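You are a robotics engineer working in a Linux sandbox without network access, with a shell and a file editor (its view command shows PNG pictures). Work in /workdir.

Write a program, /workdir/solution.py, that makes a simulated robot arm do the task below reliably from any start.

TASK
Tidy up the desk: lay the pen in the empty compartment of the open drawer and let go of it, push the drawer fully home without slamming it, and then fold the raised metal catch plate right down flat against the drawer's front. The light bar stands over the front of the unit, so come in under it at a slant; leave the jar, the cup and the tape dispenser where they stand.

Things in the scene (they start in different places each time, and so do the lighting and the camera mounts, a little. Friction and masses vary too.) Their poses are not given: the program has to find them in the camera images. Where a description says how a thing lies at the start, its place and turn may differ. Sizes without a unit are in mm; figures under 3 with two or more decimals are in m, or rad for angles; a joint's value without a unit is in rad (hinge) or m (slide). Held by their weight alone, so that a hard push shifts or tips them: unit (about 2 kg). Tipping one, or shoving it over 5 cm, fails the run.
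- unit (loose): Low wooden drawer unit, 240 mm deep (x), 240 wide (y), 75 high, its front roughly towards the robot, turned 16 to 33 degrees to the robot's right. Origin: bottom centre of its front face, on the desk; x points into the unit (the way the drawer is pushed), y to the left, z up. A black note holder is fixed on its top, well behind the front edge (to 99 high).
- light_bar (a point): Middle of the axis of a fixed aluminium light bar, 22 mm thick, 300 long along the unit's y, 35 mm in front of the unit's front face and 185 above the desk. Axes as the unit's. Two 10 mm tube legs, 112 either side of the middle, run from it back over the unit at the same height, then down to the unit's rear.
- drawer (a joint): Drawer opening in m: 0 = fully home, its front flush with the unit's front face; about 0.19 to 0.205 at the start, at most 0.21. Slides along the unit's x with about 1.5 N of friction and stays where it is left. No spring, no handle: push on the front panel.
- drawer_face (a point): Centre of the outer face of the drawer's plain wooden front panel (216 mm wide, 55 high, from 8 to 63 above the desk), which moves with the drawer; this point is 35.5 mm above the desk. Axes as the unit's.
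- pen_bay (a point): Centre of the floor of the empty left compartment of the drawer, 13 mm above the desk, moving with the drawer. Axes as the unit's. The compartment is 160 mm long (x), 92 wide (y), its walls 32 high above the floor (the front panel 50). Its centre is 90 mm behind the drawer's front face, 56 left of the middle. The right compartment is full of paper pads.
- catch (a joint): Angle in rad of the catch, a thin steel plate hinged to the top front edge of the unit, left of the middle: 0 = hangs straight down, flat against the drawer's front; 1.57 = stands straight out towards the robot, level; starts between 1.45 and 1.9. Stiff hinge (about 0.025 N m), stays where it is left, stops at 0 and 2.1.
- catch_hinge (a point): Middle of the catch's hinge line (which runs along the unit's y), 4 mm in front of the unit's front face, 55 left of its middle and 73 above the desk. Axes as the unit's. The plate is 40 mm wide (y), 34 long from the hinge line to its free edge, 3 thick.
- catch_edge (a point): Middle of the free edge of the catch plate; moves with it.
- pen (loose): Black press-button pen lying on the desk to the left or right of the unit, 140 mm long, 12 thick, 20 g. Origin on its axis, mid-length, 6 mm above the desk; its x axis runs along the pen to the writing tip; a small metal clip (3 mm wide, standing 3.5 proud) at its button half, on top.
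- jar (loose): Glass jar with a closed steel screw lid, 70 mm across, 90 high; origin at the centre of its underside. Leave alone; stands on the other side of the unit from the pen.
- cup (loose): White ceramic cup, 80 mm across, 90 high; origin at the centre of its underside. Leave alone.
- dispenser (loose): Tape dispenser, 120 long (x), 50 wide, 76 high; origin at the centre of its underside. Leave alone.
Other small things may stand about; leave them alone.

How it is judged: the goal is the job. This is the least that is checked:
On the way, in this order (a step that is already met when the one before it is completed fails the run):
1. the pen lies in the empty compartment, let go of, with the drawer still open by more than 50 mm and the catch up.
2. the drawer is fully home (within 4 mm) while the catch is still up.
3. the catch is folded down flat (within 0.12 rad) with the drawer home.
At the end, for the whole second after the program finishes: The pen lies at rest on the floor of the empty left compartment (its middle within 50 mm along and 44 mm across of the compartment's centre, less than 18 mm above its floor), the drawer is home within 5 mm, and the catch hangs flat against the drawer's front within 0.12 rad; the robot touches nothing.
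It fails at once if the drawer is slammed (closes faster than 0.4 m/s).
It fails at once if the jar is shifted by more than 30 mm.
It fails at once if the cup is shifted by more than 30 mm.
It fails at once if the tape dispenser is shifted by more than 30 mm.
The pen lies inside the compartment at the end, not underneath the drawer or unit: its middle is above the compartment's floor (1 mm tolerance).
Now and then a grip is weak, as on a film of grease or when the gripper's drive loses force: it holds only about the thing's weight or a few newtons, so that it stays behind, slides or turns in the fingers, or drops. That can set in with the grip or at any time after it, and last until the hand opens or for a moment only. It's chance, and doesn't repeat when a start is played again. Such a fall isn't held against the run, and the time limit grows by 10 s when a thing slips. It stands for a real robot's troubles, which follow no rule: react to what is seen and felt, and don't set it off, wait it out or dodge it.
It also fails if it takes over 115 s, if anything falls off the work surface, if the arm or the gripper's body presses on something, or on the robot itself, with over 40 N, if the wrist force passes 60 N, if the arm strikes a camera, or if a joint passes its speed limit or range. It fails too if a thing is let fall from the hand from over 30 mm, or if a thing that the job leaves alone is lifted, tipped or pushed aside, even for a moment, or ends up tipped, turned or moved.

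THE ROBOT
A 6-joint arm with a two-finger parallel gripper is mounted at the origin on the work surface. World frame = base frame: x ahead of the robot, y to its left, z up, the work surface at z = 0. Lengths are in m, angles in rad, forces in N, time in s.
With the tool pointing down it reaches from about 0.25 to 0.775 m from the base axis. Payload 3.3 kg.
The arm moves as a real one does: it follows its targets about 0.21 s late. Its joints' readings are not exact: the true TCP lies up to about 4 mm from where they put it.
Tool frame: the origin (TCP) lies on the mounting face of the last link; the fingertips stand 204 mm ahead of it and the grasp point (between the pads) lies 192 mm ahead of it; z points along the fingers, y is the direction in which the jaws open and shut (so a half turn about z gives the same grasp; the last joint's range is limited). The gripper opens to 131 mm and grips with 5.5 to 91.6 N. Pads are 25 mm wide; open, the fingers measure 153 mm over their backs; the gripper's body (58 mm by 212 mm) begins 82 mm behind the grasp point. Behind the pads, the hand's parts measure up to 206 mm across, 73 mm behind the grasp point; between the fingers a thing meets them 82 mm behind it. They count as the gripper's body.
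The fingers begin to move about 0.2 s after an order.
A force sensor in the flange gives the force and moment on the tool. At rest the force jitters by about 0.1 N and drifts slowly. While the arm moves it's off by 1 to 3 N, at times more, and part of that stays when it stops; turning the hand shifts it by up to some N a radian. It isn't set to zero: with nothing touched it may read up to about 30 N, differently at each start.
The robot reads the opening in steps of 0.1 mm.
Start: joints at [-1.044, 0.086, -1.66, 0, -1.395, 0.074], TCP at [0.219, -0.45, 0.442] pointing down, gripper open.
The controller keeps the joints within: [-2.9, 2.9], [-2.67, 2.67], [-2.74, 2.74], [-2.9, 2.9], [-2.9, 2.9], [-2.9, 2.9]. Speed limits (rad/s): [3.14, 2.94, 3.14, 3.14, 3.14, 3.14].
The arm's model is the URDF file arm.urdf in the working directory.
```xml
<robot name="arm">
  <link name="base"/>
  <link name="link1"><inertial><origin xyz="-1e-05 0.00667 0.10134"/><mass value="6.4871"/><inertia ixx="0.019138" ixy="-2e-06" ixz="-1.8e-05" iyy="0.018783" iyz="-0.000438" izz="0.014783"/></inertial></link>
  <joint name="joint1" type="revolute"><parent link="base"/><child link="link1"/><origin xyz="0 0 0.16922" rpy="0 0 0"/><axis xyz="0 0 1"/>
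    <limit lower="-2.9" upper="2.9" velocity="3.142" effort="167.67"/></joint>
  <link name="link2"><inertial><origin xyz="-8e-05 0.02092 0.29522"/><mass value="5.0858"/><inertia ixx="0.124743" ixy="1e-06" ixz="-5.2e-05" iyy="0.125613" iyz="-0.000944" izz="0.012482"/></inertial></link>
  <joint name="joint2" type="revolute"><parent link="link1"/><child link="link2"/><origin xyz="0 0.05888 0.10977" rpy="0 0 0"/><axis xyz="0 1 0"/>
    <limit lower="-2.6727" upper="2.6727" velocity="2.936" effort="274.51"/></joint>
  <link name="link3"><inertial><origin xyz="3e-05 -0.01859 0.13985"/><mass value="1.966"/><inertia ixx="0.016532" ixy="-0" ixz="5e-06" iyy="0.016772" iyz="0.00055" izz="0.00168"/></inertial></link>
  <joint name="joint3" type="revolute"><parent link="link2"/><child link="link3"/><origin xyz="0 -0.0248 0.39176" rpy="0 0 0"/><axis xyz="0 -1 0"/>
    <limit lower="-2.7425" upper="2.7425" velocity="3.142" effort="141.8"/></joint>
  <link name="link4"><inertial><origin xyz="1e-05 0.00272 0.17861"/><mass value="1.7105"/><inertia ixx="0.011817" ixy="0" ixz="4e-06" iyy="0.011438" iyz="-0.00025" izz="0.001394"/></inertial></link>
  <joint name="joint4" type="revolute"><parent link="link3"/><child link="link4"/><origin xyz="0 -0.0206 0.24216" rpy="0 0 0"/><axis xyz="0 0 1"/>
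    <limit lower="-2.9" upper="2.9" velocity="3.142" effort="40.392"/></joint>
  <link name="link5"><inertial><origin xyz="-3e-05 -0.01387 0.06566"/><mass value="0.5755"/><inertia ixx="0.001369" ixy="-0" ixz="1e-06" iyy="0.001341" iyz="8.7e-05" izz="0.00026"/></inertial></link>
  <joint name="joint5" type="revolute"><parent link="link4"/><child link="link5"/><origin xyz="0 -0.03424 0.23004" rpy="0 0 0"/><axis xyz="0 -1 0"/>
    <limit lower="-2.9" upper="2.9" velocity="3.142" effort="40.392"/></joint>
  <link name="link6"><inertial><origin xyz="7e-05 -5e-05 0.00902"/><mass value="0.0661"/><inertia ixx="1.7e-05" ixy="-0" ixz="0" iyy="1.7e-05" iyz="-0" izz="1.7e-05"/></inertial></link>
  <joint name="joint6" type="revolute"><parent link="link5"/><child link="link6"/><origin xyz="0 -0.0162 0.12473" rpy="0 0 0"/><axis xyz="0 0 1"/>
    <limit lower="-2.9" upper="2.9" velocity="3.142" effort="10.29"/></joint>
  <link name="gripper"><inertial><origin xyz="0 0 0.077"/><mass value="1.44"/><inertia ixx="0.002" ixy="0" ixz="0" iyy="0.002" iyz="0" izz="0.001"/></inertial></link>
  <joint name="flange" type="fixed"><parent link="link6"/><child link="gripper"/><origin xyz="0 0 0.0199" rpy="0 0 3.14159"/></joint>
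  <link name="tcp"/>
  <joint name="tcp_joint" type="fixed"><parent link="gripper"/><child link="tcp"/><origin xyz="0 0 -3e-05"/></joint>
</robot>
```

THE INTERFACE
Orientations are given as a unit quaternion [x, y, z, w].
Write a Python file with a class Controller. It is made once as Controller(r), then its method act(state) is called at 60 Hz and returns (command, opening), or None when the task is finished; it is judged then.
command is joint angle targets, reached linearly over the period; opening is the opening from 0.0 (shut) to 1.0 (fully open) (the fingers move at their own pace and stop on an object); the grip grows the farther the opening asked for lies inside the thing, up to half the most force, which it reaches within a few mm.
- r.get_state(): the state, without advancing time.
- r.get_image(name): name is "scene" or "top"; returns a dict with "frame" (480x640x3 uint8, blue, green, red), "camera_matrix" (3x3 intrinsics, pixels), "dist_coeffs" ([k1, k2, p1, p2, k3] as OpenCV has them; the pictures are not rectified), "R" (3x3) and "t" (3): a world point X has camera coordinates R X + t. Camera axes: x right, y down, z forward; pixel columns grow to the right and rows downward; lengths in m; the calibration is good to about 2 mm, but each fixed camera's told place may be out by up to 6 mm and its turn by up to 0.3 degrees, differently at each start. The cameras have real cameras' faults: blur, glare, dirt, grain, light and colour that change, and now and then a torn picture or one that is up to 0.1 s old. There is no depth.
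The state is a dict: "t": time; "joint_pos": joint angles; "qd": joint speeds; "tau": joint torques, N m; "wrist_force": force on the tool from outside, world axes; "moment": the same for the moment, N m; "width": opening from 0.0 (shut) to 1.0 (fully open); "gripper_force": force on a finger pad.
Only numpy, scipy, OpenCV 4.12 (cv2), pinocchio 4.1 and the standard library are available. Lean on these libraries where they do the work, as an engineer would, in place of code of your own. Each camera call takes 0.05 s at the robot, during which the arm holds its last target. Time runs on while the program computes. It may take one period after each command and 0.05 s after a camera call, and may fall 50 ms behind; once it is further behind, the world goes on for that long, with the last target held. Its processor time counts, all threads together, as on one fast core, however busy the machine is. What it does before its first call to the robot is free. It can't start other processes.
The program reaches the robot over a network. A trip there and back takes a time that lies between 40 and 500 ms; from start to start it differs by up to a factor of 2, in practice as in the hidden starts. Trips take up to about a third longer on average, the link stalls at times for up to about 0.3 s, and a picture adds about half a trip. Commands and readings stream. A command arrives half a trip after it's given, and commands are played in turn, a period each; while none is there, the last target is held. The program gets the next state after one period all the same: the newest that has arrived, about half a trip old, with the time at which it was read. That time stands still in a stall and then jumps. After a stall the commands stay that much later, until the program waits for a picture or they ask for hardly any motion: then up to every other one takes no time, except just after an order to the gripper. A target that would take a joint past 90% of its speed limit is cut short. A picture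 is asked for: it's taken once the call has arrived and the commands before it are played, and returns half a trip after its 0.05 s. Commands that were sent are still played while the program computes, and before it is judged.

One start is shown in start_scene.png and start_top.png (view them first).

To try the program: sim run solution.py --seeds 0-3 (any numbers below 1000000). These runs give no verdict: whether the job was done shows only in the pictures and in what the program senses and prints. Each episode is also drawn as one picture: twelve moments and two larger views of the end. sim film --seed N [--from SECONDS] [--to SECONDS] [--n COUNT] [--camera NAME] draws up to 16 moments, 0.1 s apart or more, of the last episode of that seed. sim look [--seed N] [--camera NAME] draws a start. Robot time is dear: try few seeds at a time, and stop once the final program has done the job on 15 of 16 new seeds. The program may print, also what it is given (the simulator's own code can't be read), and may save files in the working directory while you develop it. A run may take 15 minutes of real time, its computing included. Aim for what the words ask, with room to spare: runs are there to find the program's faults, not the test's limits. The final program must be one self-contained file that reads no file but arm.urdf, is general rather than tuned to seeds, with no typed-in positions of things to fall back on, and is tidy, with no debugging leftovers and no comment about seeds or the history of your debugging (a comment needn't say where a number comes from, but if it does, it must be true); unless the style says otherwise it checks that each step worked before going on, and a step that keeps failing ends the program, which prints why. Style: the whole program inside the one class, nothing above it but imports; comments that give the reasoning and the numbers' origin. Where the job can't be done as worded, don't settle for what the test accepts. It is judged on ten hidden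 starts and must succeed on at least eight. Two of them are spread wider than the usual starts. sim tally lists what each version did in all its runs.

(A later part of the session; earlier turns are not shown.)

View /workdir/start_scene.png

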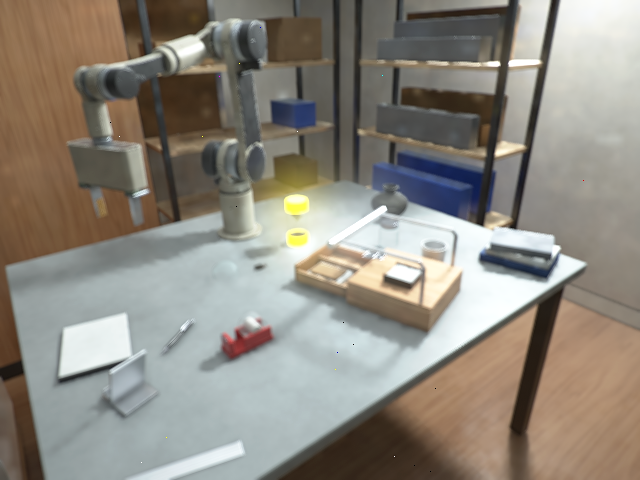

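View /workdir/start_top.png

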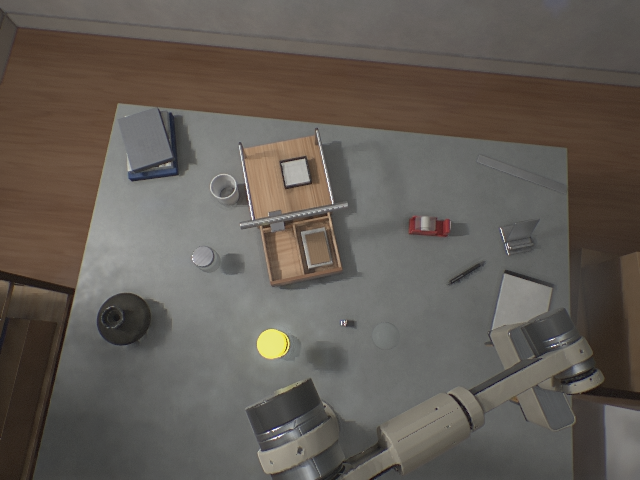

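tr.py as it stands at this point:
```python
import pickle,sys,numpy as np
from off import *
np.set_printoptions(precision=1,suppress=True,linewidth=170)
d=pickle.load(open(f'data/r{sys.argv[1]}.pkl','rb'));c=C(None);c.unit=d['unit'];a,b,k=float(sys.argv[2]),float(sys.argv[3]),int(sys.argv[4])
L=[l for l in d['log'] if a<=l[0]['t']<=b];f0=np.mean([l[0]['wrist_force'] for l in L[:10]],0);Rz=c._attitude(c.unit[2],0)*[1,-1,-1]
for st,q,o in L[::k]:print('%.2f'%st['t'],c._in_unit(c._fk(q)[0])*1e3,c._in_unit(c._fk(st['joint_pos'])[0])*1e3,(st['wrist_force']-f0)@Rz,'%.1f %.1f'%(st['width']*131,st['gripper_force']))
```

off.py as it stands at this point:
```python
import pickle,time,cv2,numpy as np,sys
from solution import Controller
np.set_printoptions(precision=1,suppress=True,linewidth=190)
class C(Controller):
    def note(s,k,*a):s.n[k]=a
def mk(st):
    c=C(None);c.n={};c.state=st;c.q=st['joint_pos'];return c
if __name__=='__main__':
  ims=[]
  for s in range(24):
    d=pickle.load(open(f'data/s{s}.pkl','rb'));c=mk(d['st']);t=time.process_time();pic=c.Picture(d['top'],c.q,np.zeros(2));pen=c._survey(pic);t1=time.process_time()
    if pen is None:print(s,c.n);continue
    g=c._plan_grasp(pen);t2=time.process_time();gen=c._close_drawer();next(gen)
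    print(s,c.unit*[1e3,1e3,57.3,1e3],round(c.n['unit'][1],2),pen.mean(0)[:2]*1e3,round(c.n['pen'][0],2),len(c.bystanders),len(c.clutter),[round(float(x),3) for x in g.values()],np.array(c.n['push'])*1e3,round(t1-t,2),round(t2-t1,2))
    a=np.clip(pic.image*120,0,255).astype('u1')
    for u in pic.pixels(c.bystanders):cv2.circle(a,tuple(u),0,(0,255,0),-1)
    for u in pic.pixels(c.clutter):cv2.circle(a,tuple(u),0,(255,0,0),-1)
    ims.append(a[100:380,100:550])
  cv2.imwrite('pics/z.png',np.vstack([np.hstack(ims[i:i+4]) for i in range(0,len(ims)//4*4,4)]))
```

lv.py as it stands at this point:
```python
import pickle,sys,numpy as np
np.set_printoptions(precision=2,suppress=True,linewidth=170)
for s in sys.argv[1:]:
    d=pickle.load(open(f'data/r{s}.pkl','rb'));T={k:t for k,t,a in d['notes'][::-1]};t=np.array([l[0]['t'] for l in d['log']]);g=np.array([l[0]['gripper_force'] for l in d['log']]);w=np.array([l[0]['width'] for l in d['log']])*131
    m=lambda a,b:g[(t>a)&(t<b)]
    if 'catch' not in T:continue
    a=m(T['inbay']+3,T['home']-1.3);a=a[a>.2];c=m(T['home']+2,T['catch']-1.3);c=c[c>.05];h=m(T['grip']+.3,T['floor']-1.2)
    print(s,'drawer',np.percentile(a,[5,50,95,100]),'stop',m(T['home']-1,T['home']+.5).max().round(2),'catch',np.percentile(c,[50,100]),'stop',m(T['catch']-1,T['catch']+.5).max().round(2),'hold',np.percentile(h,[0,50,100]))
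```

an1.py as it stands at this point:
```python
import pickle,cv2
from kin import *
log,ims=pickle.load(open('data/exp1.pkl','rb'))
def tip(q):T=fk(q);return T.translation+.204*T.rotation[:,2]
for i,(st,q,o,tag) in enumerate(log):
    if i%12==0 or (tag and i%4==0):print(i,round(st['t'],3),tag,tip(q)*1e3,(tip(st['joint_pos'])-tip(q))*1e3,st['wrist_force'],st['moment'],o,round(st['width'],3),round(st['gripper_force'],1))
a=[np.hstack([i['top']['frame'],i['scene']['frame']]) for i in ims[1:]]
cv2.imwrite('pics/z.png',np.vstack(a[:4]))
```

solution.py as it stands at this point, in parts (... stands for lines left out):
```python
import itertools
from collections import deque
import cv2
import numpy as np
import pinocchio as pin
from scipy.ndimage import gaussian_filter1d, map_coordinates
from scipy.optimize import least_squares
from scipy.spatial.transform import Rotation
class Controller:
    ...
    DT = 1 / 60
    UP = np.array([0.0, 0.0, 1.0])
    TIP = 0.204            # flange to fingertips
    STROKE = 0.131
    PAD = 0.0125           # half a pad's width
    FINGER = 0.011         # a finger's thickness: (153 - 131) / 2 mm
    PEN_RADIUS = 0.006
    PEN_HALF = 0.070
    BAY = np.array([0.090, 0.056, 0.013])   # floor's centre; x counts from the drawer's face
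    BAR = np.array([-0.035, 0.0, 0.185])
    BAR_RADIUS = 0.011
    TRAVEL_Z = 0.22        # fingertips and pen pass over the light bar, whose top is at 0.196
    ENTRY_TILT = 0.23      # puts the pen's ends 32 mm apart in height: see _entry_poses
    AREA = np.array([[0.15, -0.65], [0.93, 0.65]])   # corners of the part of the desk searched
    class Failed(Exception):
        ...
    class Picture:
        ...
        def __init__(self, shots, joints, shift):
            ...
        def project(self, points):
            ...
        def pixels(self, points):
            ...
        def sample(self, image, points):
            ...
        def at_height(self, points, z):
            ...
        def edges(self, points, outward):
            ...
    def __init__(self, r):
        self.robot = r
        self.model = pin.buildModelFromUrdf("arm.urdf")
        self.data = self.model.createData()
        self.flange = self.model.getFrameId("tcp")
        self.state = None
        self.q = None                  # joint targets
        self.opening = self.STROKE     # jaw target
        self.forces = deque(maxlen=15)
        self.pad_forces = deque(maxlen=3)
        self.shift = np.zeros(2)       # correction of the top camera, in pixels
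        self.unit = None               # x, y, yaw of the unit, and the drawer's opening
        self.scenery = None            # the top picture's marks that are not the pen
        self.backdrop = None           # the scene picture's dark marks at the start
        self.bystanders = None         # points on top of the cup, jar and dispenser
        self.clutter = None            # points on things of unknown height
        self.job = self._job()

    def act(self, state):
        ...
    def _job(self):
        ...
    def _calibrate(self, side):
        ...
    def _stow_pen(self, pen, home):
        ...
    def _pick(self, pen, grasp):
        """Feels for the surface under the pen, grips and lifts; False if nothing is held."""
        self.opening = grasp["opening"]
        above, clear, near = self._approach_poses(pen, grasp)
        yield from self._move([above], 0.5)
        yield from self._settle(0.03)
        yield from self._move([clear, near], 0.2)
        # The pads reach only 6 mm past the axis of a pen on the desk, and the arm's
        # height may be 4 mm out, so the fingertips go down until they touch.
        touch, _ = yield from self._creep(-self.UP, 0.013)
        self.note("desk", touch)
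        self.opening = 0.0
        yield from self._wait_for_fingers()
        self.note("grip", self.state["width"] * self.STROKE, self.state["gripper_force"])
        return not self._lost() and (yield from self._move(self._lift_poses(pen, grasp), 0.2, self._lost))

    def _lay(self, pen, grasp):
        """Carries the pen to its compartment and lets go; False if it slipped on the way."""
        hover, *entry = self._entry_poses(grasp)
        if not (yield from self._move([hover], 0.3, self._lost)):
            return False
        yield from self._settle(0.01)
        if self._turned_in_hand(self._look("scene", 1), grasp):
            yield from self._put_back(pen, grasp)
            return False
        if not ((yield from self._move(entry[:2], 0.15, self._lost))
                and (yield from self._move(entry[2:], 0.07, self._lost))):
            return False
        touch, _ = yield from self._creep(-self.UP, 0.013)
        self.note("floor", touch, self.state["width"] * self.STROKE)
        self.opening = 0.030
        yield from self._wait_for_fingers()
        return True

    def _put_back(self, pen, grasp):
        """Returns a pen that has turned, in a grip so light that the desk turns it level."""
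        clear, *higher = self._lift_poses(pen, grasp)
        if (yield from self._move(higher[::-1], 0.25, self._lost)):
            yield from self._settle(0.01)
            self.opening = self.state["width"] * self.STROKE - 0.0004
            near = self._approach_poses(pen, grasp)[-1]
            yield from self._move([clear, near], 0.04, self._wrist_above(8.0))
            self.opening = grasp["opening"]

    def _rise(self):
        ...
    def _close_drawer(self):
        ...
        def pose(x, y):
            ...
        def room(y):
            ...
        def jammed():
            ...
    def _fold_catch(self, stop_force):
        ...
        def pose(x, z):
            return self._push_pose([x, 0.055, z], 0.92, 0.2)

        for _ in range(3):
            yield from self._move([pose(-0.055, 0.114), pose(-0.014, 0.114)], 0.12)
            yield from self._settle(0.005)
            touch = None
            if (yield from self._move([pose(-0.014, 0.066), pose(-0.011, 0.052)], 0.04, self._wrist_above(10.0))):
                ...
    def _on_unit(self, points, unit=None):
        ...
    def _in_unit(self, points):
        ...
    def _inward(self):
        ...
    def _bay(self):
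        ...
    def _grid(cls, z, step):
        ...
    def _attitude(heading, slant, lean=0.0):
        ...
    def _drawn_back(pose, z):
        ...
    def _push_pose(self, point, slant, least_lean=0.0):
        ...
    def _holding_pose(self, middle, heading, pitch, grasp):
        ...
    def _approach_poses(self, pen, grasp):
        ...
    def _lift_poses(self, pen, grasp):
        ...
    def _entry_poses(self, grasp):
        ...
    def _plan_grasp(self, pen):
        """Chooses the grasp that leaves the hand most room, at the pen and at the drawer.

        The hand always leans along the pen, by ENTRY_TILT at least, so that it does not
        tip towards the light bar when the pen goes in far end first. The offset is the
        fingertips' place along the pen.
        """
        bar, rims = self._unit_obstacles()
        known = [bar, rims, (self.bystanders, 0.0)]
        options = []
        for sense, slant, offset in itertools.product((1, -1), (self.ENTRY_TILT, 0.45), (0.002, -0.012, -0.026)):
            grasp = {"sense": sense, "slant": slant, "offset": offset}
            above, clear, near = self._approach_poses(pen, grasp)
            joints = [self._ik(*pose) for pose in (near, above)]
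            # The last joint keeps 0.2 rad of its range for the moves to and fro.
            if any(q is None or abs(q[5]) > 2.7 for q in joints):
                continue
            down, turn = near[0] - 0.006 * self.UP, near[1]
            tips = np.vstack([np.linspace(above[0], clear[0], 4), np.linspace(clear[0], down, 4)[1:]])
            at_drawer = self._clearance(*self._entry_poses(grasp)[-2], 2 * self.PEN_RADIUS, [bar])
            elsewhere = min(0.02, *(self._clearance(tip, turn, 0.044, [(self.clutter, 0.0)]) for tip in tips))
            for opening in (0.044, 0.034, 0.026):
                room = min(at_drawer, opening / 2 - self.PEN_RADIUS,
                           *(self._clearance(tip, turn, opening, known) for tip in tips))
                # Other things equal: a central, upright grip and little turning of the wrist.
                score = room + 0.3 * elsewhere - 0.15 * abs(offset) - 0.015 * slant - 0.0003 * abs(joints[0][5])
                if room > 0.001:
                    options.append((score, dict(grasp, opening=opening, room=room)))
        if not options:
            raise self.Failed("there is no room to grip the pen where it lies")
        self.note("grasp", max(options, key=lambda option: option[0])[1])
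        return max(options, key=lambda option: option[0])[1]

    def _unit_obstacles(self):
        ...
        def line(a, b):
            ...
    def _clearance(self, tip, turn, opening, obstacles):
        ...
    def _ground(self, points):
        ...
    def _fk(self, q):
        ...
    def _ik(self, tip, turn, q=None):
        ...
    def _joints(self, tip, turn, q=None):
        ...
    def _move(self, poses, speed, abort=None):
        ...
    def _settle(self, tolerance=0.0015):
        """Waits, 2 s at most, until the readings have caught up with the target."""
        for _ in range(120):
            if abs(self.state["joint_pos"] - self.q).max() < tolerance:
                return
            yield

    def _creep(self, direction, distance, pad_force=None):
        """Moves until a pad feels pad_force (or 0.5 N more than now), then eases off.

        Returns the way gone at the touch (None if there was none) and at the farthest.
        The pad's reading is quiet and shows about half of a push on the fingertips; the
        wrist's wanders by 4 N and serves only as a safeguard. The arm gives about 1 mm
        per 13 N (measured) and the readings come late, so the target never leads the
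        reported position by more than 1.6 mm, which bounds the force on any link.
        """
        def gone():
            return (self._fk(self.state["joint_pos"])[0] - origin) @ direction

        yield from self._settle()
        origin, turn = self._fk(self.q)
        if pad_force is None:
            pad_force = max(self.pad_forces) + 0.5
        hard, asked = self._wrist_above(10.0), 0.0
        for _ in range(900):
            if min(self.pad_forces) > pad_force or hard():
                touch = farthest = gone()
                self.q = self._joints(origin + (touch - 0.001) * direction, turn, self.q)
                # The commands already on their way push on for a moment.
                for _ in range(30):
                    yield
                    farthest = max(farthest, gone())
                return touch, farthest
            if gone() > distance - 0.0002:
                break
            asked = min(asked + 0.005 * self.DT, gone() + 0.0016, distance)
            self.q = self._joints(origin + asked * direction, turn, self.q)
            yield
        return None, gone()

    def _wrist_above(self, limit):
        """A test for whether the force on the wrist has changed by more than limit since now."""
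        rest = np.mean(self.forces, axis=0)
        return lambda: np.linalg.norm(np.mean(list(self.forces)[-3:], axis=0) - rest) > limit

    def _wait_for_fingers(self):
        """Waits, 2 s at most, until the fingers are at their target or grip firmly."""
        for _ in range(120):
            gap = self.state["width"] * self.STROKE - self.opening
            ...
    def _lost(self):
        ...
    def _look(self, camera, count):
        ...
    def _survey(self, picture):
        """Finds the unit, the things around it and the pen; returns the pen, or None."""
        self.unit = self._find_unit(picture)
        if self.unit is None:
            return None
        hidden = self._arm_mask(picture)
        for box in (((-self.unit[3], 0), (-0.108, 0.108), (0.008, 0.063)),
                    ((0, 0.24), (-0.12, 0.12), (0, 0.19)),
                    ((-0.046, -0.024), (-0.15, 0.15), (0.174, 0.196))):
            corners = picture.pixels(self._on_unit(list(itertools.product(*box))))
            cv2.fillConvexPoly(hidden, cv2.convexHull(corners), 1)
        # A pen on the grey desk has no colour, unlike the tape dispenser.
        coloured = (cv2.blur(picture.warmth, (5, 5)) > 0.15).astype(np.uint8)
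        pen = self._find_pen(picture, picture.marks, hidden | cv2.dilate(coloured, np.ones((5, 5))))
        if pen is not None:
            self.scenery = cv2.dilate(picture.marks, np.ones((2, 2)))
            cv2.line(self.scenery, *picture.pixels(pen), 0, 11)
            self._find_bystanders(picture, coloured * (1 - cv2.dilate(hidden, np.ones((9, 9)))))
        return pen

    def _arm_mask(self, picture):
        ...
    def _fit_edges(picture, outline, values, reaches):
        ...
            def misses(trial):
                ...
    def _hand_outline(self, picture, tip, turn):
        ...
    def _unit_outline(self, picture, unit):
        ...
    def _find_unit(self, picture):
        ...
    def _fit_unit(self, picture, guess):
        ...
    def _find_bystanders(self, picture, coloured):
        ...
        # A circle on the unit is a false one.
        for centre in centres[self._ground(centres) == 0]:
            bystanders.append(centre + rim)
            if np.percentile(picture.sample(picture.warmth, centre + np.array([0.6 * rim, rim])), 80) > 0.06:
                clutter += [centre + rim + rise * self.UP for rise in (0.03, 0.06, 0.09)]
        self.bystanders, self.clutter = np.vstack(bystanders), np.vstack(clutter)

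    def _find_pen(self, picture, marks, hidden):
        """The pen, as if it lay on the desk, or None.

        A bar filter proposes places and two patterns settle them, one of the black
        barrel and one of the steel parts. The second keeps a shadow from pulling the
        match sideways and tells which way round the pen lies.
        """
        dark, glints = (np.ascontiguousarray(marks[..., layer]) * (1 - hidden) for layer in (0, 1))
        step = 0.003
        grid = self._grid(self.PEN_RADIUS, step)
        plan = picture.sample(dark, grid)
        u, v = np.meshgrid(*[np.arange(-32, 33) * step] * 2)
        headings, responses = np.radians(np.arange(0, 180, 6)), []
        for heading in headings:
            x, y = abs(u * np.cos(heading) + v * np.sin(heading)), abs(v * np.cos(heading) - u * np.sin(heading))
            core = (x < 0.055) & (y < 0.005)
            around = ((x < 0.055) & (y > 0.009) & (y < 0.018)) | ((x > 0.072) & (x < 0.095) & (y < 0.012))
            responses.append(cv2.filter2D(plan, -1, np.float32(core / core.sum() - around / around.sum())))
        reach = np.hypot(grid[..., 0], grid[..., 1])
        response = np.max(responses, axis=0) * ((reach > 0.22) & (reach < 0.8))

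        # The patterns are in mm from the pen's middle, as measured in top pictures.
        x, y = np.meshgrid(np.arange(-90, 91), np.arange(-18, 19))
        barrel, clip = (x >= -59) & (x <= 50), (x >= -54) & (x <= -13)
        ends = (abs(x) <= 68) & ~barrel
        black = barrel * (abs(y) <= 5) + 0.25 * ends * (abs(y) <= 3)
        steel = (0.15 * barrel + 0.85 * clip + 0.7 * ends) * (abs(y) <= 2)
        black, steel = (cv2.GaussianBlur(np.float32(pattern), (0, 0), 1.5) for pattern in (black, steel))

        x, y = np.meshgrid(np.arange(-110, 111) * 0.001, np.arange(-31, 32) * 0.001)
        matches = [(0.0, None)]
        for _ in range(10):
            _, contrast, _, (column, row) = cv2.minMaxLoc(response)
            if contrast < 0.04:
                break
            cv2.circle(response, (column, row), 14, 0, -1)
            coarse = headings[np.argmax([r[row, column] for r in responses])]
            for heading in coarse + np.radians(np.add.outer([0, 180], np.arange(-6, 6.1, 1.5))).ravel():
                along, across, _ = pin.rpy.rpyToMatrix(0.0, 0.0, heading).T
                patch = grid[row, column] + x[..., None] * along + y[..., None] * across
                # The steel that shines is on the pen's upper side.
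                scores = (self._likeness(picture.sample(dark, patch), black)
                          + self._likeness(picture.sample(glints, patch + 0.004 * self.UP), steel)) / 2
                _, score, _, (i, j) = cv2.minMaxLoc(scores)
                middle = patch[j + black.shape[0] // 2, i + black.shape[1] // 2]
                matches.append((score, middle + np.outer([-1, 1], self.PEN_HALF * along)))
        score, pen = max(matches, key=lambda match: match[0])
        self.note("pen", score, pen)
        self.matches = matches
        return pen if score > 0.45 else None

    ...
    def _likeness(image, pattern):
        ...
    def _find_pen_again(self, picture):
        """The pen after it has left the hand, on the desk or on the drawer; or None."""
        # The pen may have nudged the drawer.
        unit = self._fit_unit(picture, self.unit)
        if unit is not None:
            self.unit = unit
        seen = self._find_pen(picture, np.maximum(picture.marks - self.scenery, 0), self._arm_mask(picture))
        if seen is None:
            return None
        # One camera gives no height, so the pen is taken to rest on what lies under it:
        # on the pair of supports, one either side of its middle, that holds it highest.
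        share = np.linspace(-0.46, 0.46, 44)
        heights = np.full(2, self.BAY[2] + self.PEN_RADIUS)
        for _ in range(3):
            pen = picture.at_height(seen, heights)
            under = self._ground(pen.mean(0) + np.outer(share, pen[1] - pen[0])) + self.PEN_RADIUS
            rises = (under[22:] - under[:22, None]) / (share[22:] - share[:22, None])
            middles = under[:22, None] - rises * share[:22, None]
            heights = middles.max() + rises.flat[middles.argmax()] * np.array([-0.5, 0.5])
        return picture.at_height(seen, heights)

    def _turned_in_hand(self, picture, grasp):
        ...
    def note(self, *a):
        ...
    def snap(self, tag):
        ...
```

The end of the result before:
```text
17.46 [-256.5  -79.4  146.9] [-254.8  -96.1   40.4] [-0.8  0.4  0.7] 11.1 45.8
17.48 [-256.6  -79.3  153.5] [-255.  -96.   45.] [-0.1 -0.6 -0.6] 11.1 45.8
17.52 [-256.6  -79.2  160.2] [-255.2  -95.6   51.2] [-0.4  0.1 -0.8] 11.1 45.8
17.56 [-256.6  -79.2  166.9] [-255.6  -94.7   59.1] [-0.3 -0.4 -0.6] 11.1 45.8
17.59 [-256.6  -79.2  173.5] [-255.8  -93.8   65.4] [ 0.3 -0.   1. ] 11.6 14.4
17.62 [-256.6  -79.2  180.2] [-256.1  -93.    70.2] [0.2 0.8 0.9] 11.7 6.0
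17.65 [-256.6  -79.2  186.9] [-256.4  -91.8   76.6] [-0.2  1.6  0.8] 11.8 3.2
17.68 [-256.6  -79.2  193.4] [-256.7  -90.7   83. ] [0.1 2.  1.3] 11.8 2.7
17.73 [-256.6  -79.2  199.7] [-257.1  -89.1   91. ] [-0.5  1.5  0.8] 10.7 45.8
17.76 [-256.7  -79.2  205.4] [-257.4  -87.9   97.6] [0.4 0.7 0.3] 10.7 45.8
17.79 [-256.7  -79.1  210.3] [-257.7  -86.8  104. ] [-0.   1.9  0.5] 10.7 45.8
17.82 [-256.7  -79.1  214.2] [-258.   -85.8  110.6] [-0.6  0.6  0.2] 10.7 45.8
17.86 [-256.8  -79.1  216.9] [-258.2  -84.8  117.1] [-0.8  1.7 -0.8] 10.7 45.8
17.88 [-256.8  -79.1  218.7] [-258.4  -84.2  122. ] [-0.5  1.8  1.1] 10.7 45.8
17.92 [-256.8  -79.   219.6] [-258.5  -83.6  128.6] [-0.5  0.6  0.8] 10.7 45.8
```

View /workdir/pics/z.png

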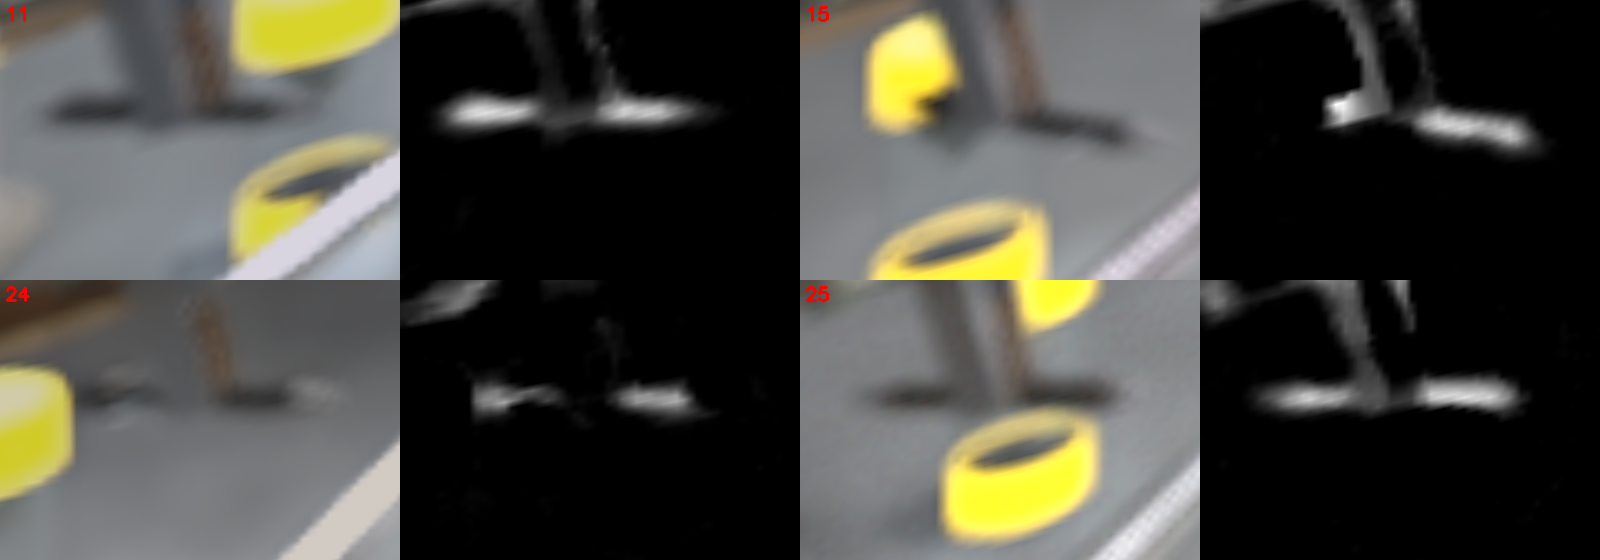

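```bash
cd /workdir; python3 - <<'E'
s=open('solution.py').read()
def rep(a,b):
    global s
    assert s.count(a)==1,a
    s=s.replace(a,b)
rep('''        # The pads reach only 6 mm past the axis of a pen on the desk, and the arm's
        # height may be 4 mm out, so the fingertips go down until they touch.
        touch, _ = yield from self._creep(-self.UP, 0.013)
''','''        # The pads reach only 6 mm past the axis of a pen on the desk, and the arm's
        # height may be 4 mm out, so the fingertips go down until they touch.
        on_desk = pen[:, 2].max() < 0.01
        touch, _ = yield from self._creep(-self.UP, 0.012 if on_desk else self.last_gap + 0.002, 0.5)
        if on_desk and touch is not None and touch > 0.002:
            self.last_gap = touch
''')
rep('''        touch, _ = yield from self._creep(-self.UP, 0.013)
        self.note("floor"''','''        # Pressing on the open drawer would rock the unit, so the hand stops just short of
        # the height it felt at the desk, or sooner if an end of the pen meets the floor.
        touch, _ = yield from self._creep(-self.UP, self.last_gap - 0.0005, np.inf, 3.0)
        self.note("floor"''')
rep('''        self.scenery = None ''','''        self.last_gap = 0.006          # from a pose "6 mm short" down to the surface, as felt
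        self.scenery = None ''')
rep('''def _creep(self, direction, distance, pad_force=None):
        """Moves until a pad feels pad_force (or 0.5 N more than now), then eases off.
''','''def _creep(self, direction, distance, pad_force, wrist_force=10.0):
        """Moves until a pad or the wrist feels the given force, then eases off.
''')
rep('''        wrist's wanders by 4 N and serves only as a safeguard.''','''        wrist's wanders by up to 4 N and cannot tell a light touch.''')
rep('''        if pad_force is None:
            pad_force = max(self.pad_forces) + 0.5
        hard, asked = self._wrist_above(10.0), 0.0
        for _ in range(900):''','''        hard, asked = self._wrist_above(wrist_force, direction), 0.0
        for _ in range(900):''')
rep('''    def _wrist_above(self, limit):
        """A test for whether the force on the wrist has changed by more than limit since now."""
        rest = np.mean(self.forces, axis=0)
        return lambda: np.linalg.norm(np.mean(list(self.forces)[-3:], axis=0) - rest) > limit''','''    def _wrist_above(self, limit, direction):
        """A test for whether the wrist's force against direction has grown by limit since now."""
        rest = np.mean(self.forces, axis=0)
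        return lambda: (rest - np.mean(list(self.forces)[-3:], axis=0)) @ direction > limit''')
rep("self._wrist_above(8.0))","self._wrist_above(8.0, -self.UP))")
rep('''            touch = None
            if (yield from self._move([pose(-0.014, 0.066), pose(-0.011, 0.052)], 0.04, self._wrist_above(10.0))):''','''            stroke, touch = [pose(-0.014, 0.066), pose(-0.011, 0.052)], None
            if (yield from self._move(stroke, 0.04, self._wrist_above(10.0, -self.UP))):''')
rep("- 0.15 * abs(offset)","- 0.4 * abs(offset)")
rep("# Other things equal: a central, upright grip and little turning of the wrist.","# An off-centre pen turns in a weak grip, so an offset must earn its room.")
open('solution.py','w').write(s)
E
cat > drop.txt <<'E'

Base2=Controller
class Controller(Base2):
    """test only: opens the jaws for a moment during the first carry"""
    def _lay(s,pen,grasp):
        s.carry=True
        r=yield from super()._lay(pen,grasp)
        s.carry=False
        return r
    def _plan_grasp(s,pen):
        g=super()._plan_grasp(pen)
        if MODE=='turn' and not hasattr(s,'n_'):g['offset']=TOFF
        return g
    def act(s,st):
        o=super().act(st)
        if o is None:return o
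        if getattr(s,'carry',0) and not hasattr(s,'n_'):
            p=s._in_unit(s._fk(s.q)[0])
            if COND(p):s.n_=NT;print('INDUCED',st['t'],p*1e3)
        if getattr(s,'n_',0)>0:
            s.n_-=1;return o[0],OPEN/131
        return o
E
cat > god.sh <<'E'
cd /workdir; f=dev_$1.py; (cat solution.py wrap.txt drop.txt; echo "$2") > $f; sim run $f --seeds $1 > run$1.log 2>&1; cat run$1.log >> all.log; grep -v -e KEY -e printed run$1.log
python3 - $1 <<'P'
import re,os,sys
for b in re.split(r'\n(?=seed \d+:)',open(f'run{sys.argv[1]}.log').read()):
    m=re.match(r'seed (\d+):.*?KEY (\d+)',b,re.S)
    if m:os.rename(f'data/k{m[2]}.pkl',f'data/r{m[1]}.pkl')
P
rm $f
E
bash god.sh 40 "MODE='';NT=25;OPEN=18;COND=lambda p:True"
bash god.sh 41 "MODE='';NT=25;OPEN=18;COND=lambda p:p[2]<0.2 and abs(p[1]-.056)<.005"
bash god.sh 42 "MODE='turn';TOFF=-0.026;NT=20;OPEN=11.85;COND=lambda p:True"
```

```text
seed 40: ran (74.71 s, 3.87 s of it while the program computed)
  peaks (forces smoothed over 0.04 s; joint_speed as a share of its limit): {'wrist_N': 17.22, 'joint_speed': 0.51}
      0.0 unit [615.4 -39.7 299.7 199.1] 0.9762
      0.0 pen 0.9174 [ 379.3 -270.5    6.   452.5 -389.9    6. ]
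      5.5 calib [0.9 2.5] 0.7031
      5.5 unit [622.6 -37.3 299.3 198.5] 0.9841
      5.5 pen 0.9155 [ 386.  -267.6    6.   459.2 -386.9    6. ]
      5.5 grasp {'sense': 1.0, 'slant': 0.23, 'offset': 0.002, 'opening': 0.044, 'room': 0.016}
     15.9 desk 0.0076
     16.6 grip 0.0111 46.202
    INDUCED 18.15 [-280.6 -202.5  220. ]
    The pen slipped or was missed at 19.2 s; looking for it
     21.9 unit [622.6 -37.1 300.4 198.5] 0.9921
     21.9 pen 0.8061 [ 388.5 -239.7    6.   461.7 -359.1    6. ]
     21.9 inbay [-175.1 -180.3   -7.  -140.5 -316.    -7. ]
     21.9 grasp {'sense': 1.0, 'slant': 0.23, 'offset': 0.002, 'opening': 0.044, 'room': 0.016}
     31.6 desk 0.0076
     32.3 grip 0.0111 46.2165
     35.7 inhand 3.0 0.1597 0.1597
     43.4 floor None 0.0111
     46.9 unit [622.7 -37.2 301.2 198.5] 0.9921
     46.9 pen 0.5598 [438.4 -34.5   6.  572.6   5.3   6. ]
     46.9 inbay [-68.3   2.2   6.   70.3   0.3   6. ]
     46.9 push 0.0 0.03
     62.0 home 0.0036 0.0011
     71.2 catch 0.0074
    Done at 72.2 s: pen stowed, drawer home, catch flat
seed 40 drawn, picture: /workdir/pics/film_47_40.png
1 run
seed 41: ran (48.91 s, 2.86 s of it while the program computed)
  peaks (forces smoothed over 0.04 s; joint_speed as a share of its limit): {'wrist_N': 14.0, 'joint_speed': 0.51}
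      0.0 unit [612.6 123.8 527.1 202.3] 1.0
      0.0 pen 0.8823 [407.7 481.7   6.  364.4 348.6   6. ]
      5.4 calib [-2.8  2.5] 0.9375
      5.4 unit [620.7 115.3 524.8 202.4] 1.0
      5.4 pen 0.8876 [414.9 473.5   6.  371.7 340.4   6. ]
      5.4 grasp {'sense': -1.0, 'slant': 0.23, 'offset': 0.002, 'opening': 0.044, 'room': 0.016}
     15.5 desk 0.0077
     16.1 grip 0.0111 46.3626
     19.6 inhand 3.0 0.2377 0.2377
    INDUCED 20.4 [-132.6   56.   199.2]
    The pen slipped or was missed at 21.4 s; looking for it
     24.5 unit [620.6 115.4 526.1 202.4] 1.0
     24.5 pen 0.8247 [561.7 138.5   6.  440.4  68.5   6. ]
     24.5 inbay [ 69.7  -5.9   6.  -69.   -5.6   6. ]
     24.5 push 0.0 0.03
     37.0 home -0.0015 0.0009
     45.6 catch 0.0071
    Done at 46.6 s: pen stowed, drawer home, catch flat
seed 41 drawn, picture: /workdir/pics/film_48_41.png
1 run
seed 42: ran (50.88 s, 2.59 s of it while the program computed)
  peaks (forces smoothed over 0.04 s; joint_speed as a share of its limit): {'wrist_N': 10.78, 'joint_speed': 0.51}
      0.0 unit [629.7 -36.3 487.1 191.6] 0.8571
      0.0 pen 0.6367 [604.8 368.5   6.  467.1 394.    6. ]
      4.8 calib [-0.5 -0.9] 0.9688
      4.8 unit [626.8 -37.3 487.9 191.8] 0.8651
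      4.8 pen 0.6351 [601.4 366.6   6.  463.8 392.1   6. ]
      4.8 grasp {'sense': -1.0, 'slant': 0.23, 'offset': 0.002, 'opening': 0.044, 'room': 0.016}
     12.6 desk 0.0076
     13.2 grip 0.0111 46.1286
    INDUCED 14.7167 [ 77.6 439.5 220. ]
     17.1 inhand 3.0 0.2541 0.2541
     23.9 floor None 0.0111
     27.2 unit [626.9 -37.4 486.3 191.8] 0.8651
     27.2 pen 0.8552 [577.7  -4.3   6.  454.6 -71.1   6. ]
     27.2 inbay [ 71.1  -2.    6.  -67.6  -3.5   6. ]
     27.2 push 0.0 0.03
     39.7 home 0.0015 0.0009
     47.9 catch 0.007
    Done at 48.8 s: pen stowed, drawer home, catch flat
seed 42 drawn, picture: /workdir/pics/film_49_42.png
1 run
```

```bash
cd /workdir; python3 tr.py 42 15 15.8 4; cat > bv.py <<'E'
import pickle,sys
from off import *
ims=[]
for s in sys.argv[1:]:
    d=pickle.load(open(f'data/r{s}.pkl','rb'));tops=[x for x in d['shots'] if x['name']=='top' and x['tag']=='']
    c=mk(tops[0]['st']);p0=c.Picture([x['d'] for x in tops[:3]],tops[0]['q'],d['shift']);c._survey(p0)
    for i in range(5,len(tops),2):
        p=c.Picture([x['d'] for x in tops[i:i+2]],tops[i]['q'],d['shift']);pen=c._find_pen_again(p)
        far=max([m[0] for m in c.matches[1:] if np.linalg.norm(m[1].mean(0)-c.n['pen'][1].mean(0))>.09]+[0])
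        print(s,i,round(c.n['pen'][0],2),'false',round(far,2),None if pen is None else (c._in_unit(pen)-c._bay()).ravel()*1e3)
        X,Y=np.meshgrid(np.arange(-.27,.03,.001),np.arange(.15,-.13,-.001));P=c._on_unit(np.dstack([X,Y,0*X+.019]))
        m=np.maximum(p.marks-c.scenery,0);a=np.clip(p.sample(p.image,P)*130,0,255).astype('u1');e=np.clip(p.sample(np.dstack([m[...,0],m[...,0],m[...,1]*2]),P)*400,0,255).astype('u1')
        cv2.putText(a,s,(5,20),0,.6,(0,0,255),2);ims.append(np.hstack([a,e]))
ims+=[ims[0]*0]*(-len(ims)%3)
cv2.imwrite('pics/z.png',np.vstack([np.hstack(ims[i:i+3]) for i in range(0,len(ims),3)]))
E
python3 bv.py 40 41 42 4 7 11 15 18 24 25 26 27 28 29 30 31
```

View /workdir/pics/z.png

```text
15.00 [ 61.  417.1 220. ] [ 75.7 438.1 214.6] [-0.2 -0.1  0.6] 11.1 45.8
15.06 [ 51.1 401.1 219.9] [ 75.3 438.5 216.6] [-0.5  0.1  0.6] 11.1 45.8
15.12 [ 40.6 384.1 219.7] [ 74.5 438.6 217.4] [ 0.3 -0.4 -0.8] 11.6 14.1
15.20 [ 30.1 367.1 219.6] [ 73.7 438.7 219. ] [-0.3  0.2 -1.2] 11.8 2.4
15.27 [ 19.5 350.1 219.4] [ 71.8 435.8 220.6] [ 0.8  0.5 -0.2] 11.8 1.7
15.33 [  9.  333.1 219.3] [ 66.6 427.6 221. ] [ 0.8  1.7 -1.4] 11.8 1.6
15.40 [ -1.6 316.  219.1] [ 58.7 415.6 220.9] [-0.2  2.5  1. ] 11.8 1.6
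15.46 [-12.1 299.  219. ] [ 50.6 403.  220.9] [-0.8  1.   0.4] 11.1 45.9
15.53 [-22.7 282.  218.8] [ 39.9 385.5 221. ] [-0.6  0.8 -0.3] 11.1 45.8
15.60 [-33.2 265.  218.7] [ 30.3 369.2 221.3] [ 0.3 -0.8 -0.1] 11.1 45.8
15.67 [-43.7 248.1 218.5] [ 20.2 352.5 221.4] [ 0.9  0.5 -0.2] 11.1 45.8
15.73 [-54.3 231.1 218.3] [ 10.  335.6 221.3] [ 0.1 -0.4 -1.7] 11.1 45.8
15.80 [-64.8 214.1 218.2] [ -0.3 318.7 221.3] [-1.3 -0.  -2.6] 11.1 45.8
40 5 0.81 false 0.4 [-175.1 -180.3   -7.  -140.5 -316.    -7. ]
40 7 0.56 false 0.38 [-68.3   2.2   6.   70.3   0.3   6. ]
41 5 0.82 false 0.43 [ 69.7  -5.9   6.  -69.   -5.5   6. ]
42 5 0.86 false 0.39 [ 71.   -2.    6.  -67.6  -3.5   6. ]
4 5 0.72 false 0.44 [-68.6 -11.6   6.   69.9  -5.6   6. ]
7 5 0.67 false 0.52 [ 78.1  -3.9   6.  -60.5   0.5   6. ]
11 5 0.84 false 0.28 [-66.3  -5.2   6.   72.4  -2.    6. ]
15 5 0.87 false 0.43 [-67.    3.1   6.   71.7   3.8   6. ]
18 5 0.83 false 0.41 [-69.1  -7.2   6.   69.6  -5.2   6. ]
24 5 0.7 false 0.41 [-67.9   1.    6.   70.8  -0.3   6. ]
25 5 0.88 false 0.41 [ 71.2   1.5   6.  -67.5   1.1   6. ]
26 5 0.86 false 0.31 [ 74.5  -1.8   6.  -64.2  -4.1   6. ]
27 5 0.85 false 0.4 [-61.8  -2.3   6.   76.9  -4.1   6. ]
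28 5 0.91 false 0.39 [-66.   -3.3   6.   72.8  -3.3   6. ]
29 5 0.78 false 0.43 [-66.8  -2.5   6.   71.9   1.    6. ]
30 5 0.91 false 0.33 [-65.9   0.5   6.   72.8   3.2   6. ]
31 5 0.66 false 0.42 [-66.2   0.2   6.   72.5   0.4   6. ]
```

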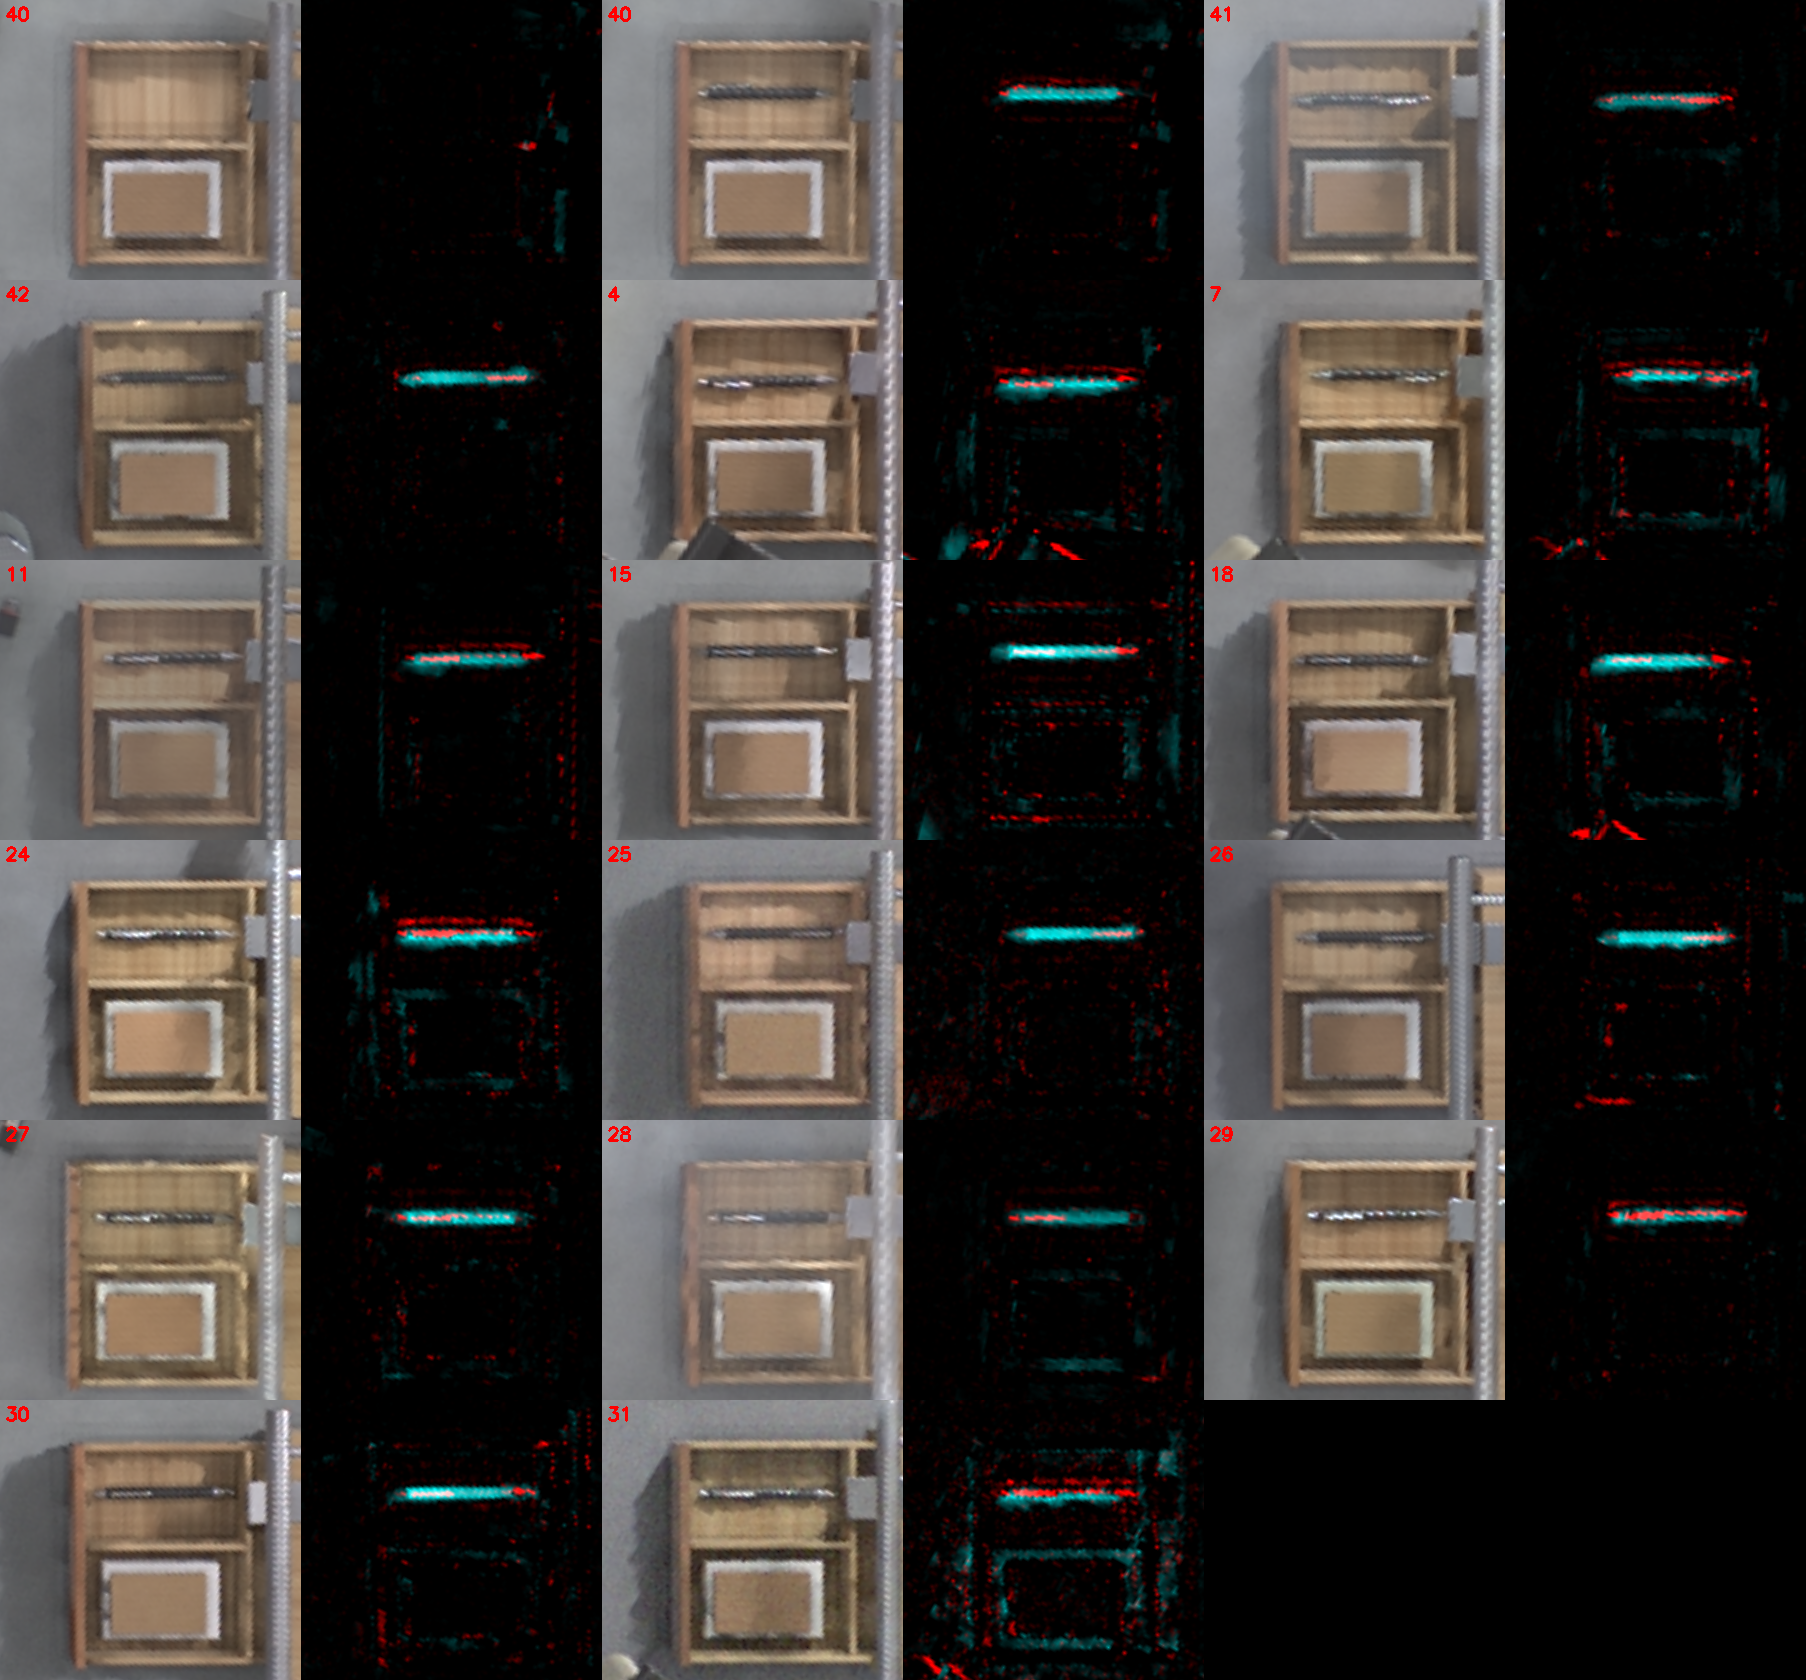

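```bash
cd /workdir; python3 - <<'E'
s=open('solution.py').read()
def rep(a,b):
    global s
    assert s.count(a)==1,a
    s=s.replace(a,b)
rep("def _find_pen(self, picture, marks, hidden):","def _find_pen(self, picture, marks, hidden, steel_share):")
rep('''        match sideways and tells which way round the pen lies.
''','''        match sideways and tells which way round the pen lies. steel_share is its weight
        in choosing between the places.
''')
a=s.index("            for heading in coarse +");b=s.index("        score, pen = max(matches")
s=s[:a]+'''            fits = []
            for heading in coarse + np.radians(np.add.outer([0, 180], np.arange(-6, 6.1, 1.5))).ravel():
                along, across, _ = pin.rpy.rpyToMatrix(0.0, 0.0, heading).T
                patch = grid[row, column] + x[..., None] * along + y[..., None] * across
                as_black = self._likeness(picture.sample(dark, patch), black)
                # The steel that shines is on the pen's upper side.
                as_steel = self._likeness(picture.sample(glints, patch + 0.004 * self.UP), steel)
                _, fit, _, (i, j) = cv2.minMaxLoc(as_black + as_steel)
                score = (1 - steel_share) * as_black[j, i] + steel_share * as_steel[j, i]
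                middle = patch[j + black.shape[0] // 2, i + black.shape[1] // 2]
                fits.append((fit, score, middle + np.outer([-1, 1], self.PEN_HALF * along)))
            _, score, pen = max(fits, key=lambda entry: entry[0])
            matches.append((score * min(1, contrast / 0.15), pen))
'''+s[b:]
rep("hidden | cv2.dilate(coloured, np.ones((5, 5))))","hidden | cv2.dilate(coloured, np.ones((5, 5))), 0.5)")
rep('''        seen = self._find_pen(picture, np.maximum(picture.marks - self.scenery, 0), self._arm_mask(picture))''','''        # By now the pen may lie on its clip, but with the scenery gone the barrel is enough.
        seen = self._find_pen(picture, np.maximum(picture.marks - self.scenery, 0), self._arm_mask(picture), 0.2)''')
open('solution.py','w').write(s)
E
python3 bv.py 40 41 42 4 7 11 15 18 24 25 26 27 28 29 30 31
cat > fs.py <<'E'
from off import *
import glob
for f in sorted(glob.glob('data/[sr]*.pkl')):
    d=pickle.load(open(f,'rb'))
    if 'shots' in d:t=[x for x in d['shots'] if x['name']=='top'][:3];sh=[x['d'] for x in t];st=t[0]['st']
    else:sh=d['top'];st=d['st']
    if f[5]=='r' and int(f[6:-4])<24:continue
    c=mk(st);pen=c._survey(c.Picture(sh,c.q,np.zeros(2)))
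    print(f[5:-4],'%.2f/%.2f'%(c.n['pen'][0],max([m[0] for m in c.matches[1:] if np.linalg.norm(m[1].mean(0)-pen.mean(0))>.09]+[0])),end='; ')
E
python3 fs.py
```

```text
40 5 0.9 false 0.42 [-175.1 -180.3   -7.  -140.5 -316.    -7. ]
40 7 0.78 false 0.42 [-68.3   2.2   6.   70.3   0.3   6. ]
41 5 0.84 false 0.35 [ 69.7  -5.9   6.  -69.   -5.5   6. ]
42 5 0.88 false 0.5 [ 71.   -2.    6.  -67.6  -3.5   6. ]
4 5 0.77 false 0.37 [-68.6 -11.6   6.   69.9  -5.6   6. ]
7 5 0.77 false 0.44 [ 78.1  -3.9   6.  -60.5   0.5   6. ]
11 5 0.87 false 0.15 [-66.3  -5.2   6.   72.4  -2.    6. ]
15 5 0.92 false 0.64 [-67.    3.1   6.   71.7   3.8   6. ]
18 5 0.88 false 0.49 [-69.1  -7.2   6.   69.6  -5.2   6. ]
24 5 0.71 false 0.46 [-67.9   1.    6.   70.8  -0.3   6. ]
25 5 0.92 false 0.54 [ 71.2   1.5   6.  -67.5   1.1   6. ]
26 5 0.89 false 0.5 [ 74.5  -1.8   6.  -64.2  -4.1   6. ]
27 5 0.91 false 0.4 [-61.8  -2.3   6.   76.9  -4.1   6. ]
28 5 0.93 false 0.32 [-66.   -3.3   6.   72.8  -3.3   6. ]
29 5 0.81 false 0.49 [-66.8  -2.5   6.   71.9   1.    6. ]
30 5 0.94 false 0.41 [-65.9   0.5   6.   72.8   3.2   6. ]
31 5 0.66 false 0.52 [-66.2   0.2   6.   72.5   0.4   6. ]
r24 0.90/0.42; r25 0.85/0.44; r26 0.76/0.42; r27 0.83/0.42; r28 0.86/0.41; r29 0.68/0.42; r30 0.74/0.45; r31 0.78/0.42; r40 0.92/0.42; r41 0.88/0.42; r42 0.64/0.42; s0 0.81/0.42; s1 0.80/0.43; s10 0.92/0.42; s11 0.71/0.42; s12 0.85/0.43; s13 0.76/0.43; s14 0.78/0.42; s15 0.79/0.47; s16 0.82/0.43; s17 0.91/0.42; s18 0.64/0.42; s19 0.84/0.42; s2 0.86/0.54; s20 0.79/0.42; s21 0.91/0.42; s22 0.84/0.41; s23 0.89/0.42; s3 0.75/0.50; s4 0.69/0.47; s5 0.86/0.45; s6 0.86/0.45; s7 0.84/0.42; s8 0.86/0.42; s9 0.80/0.43;
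```

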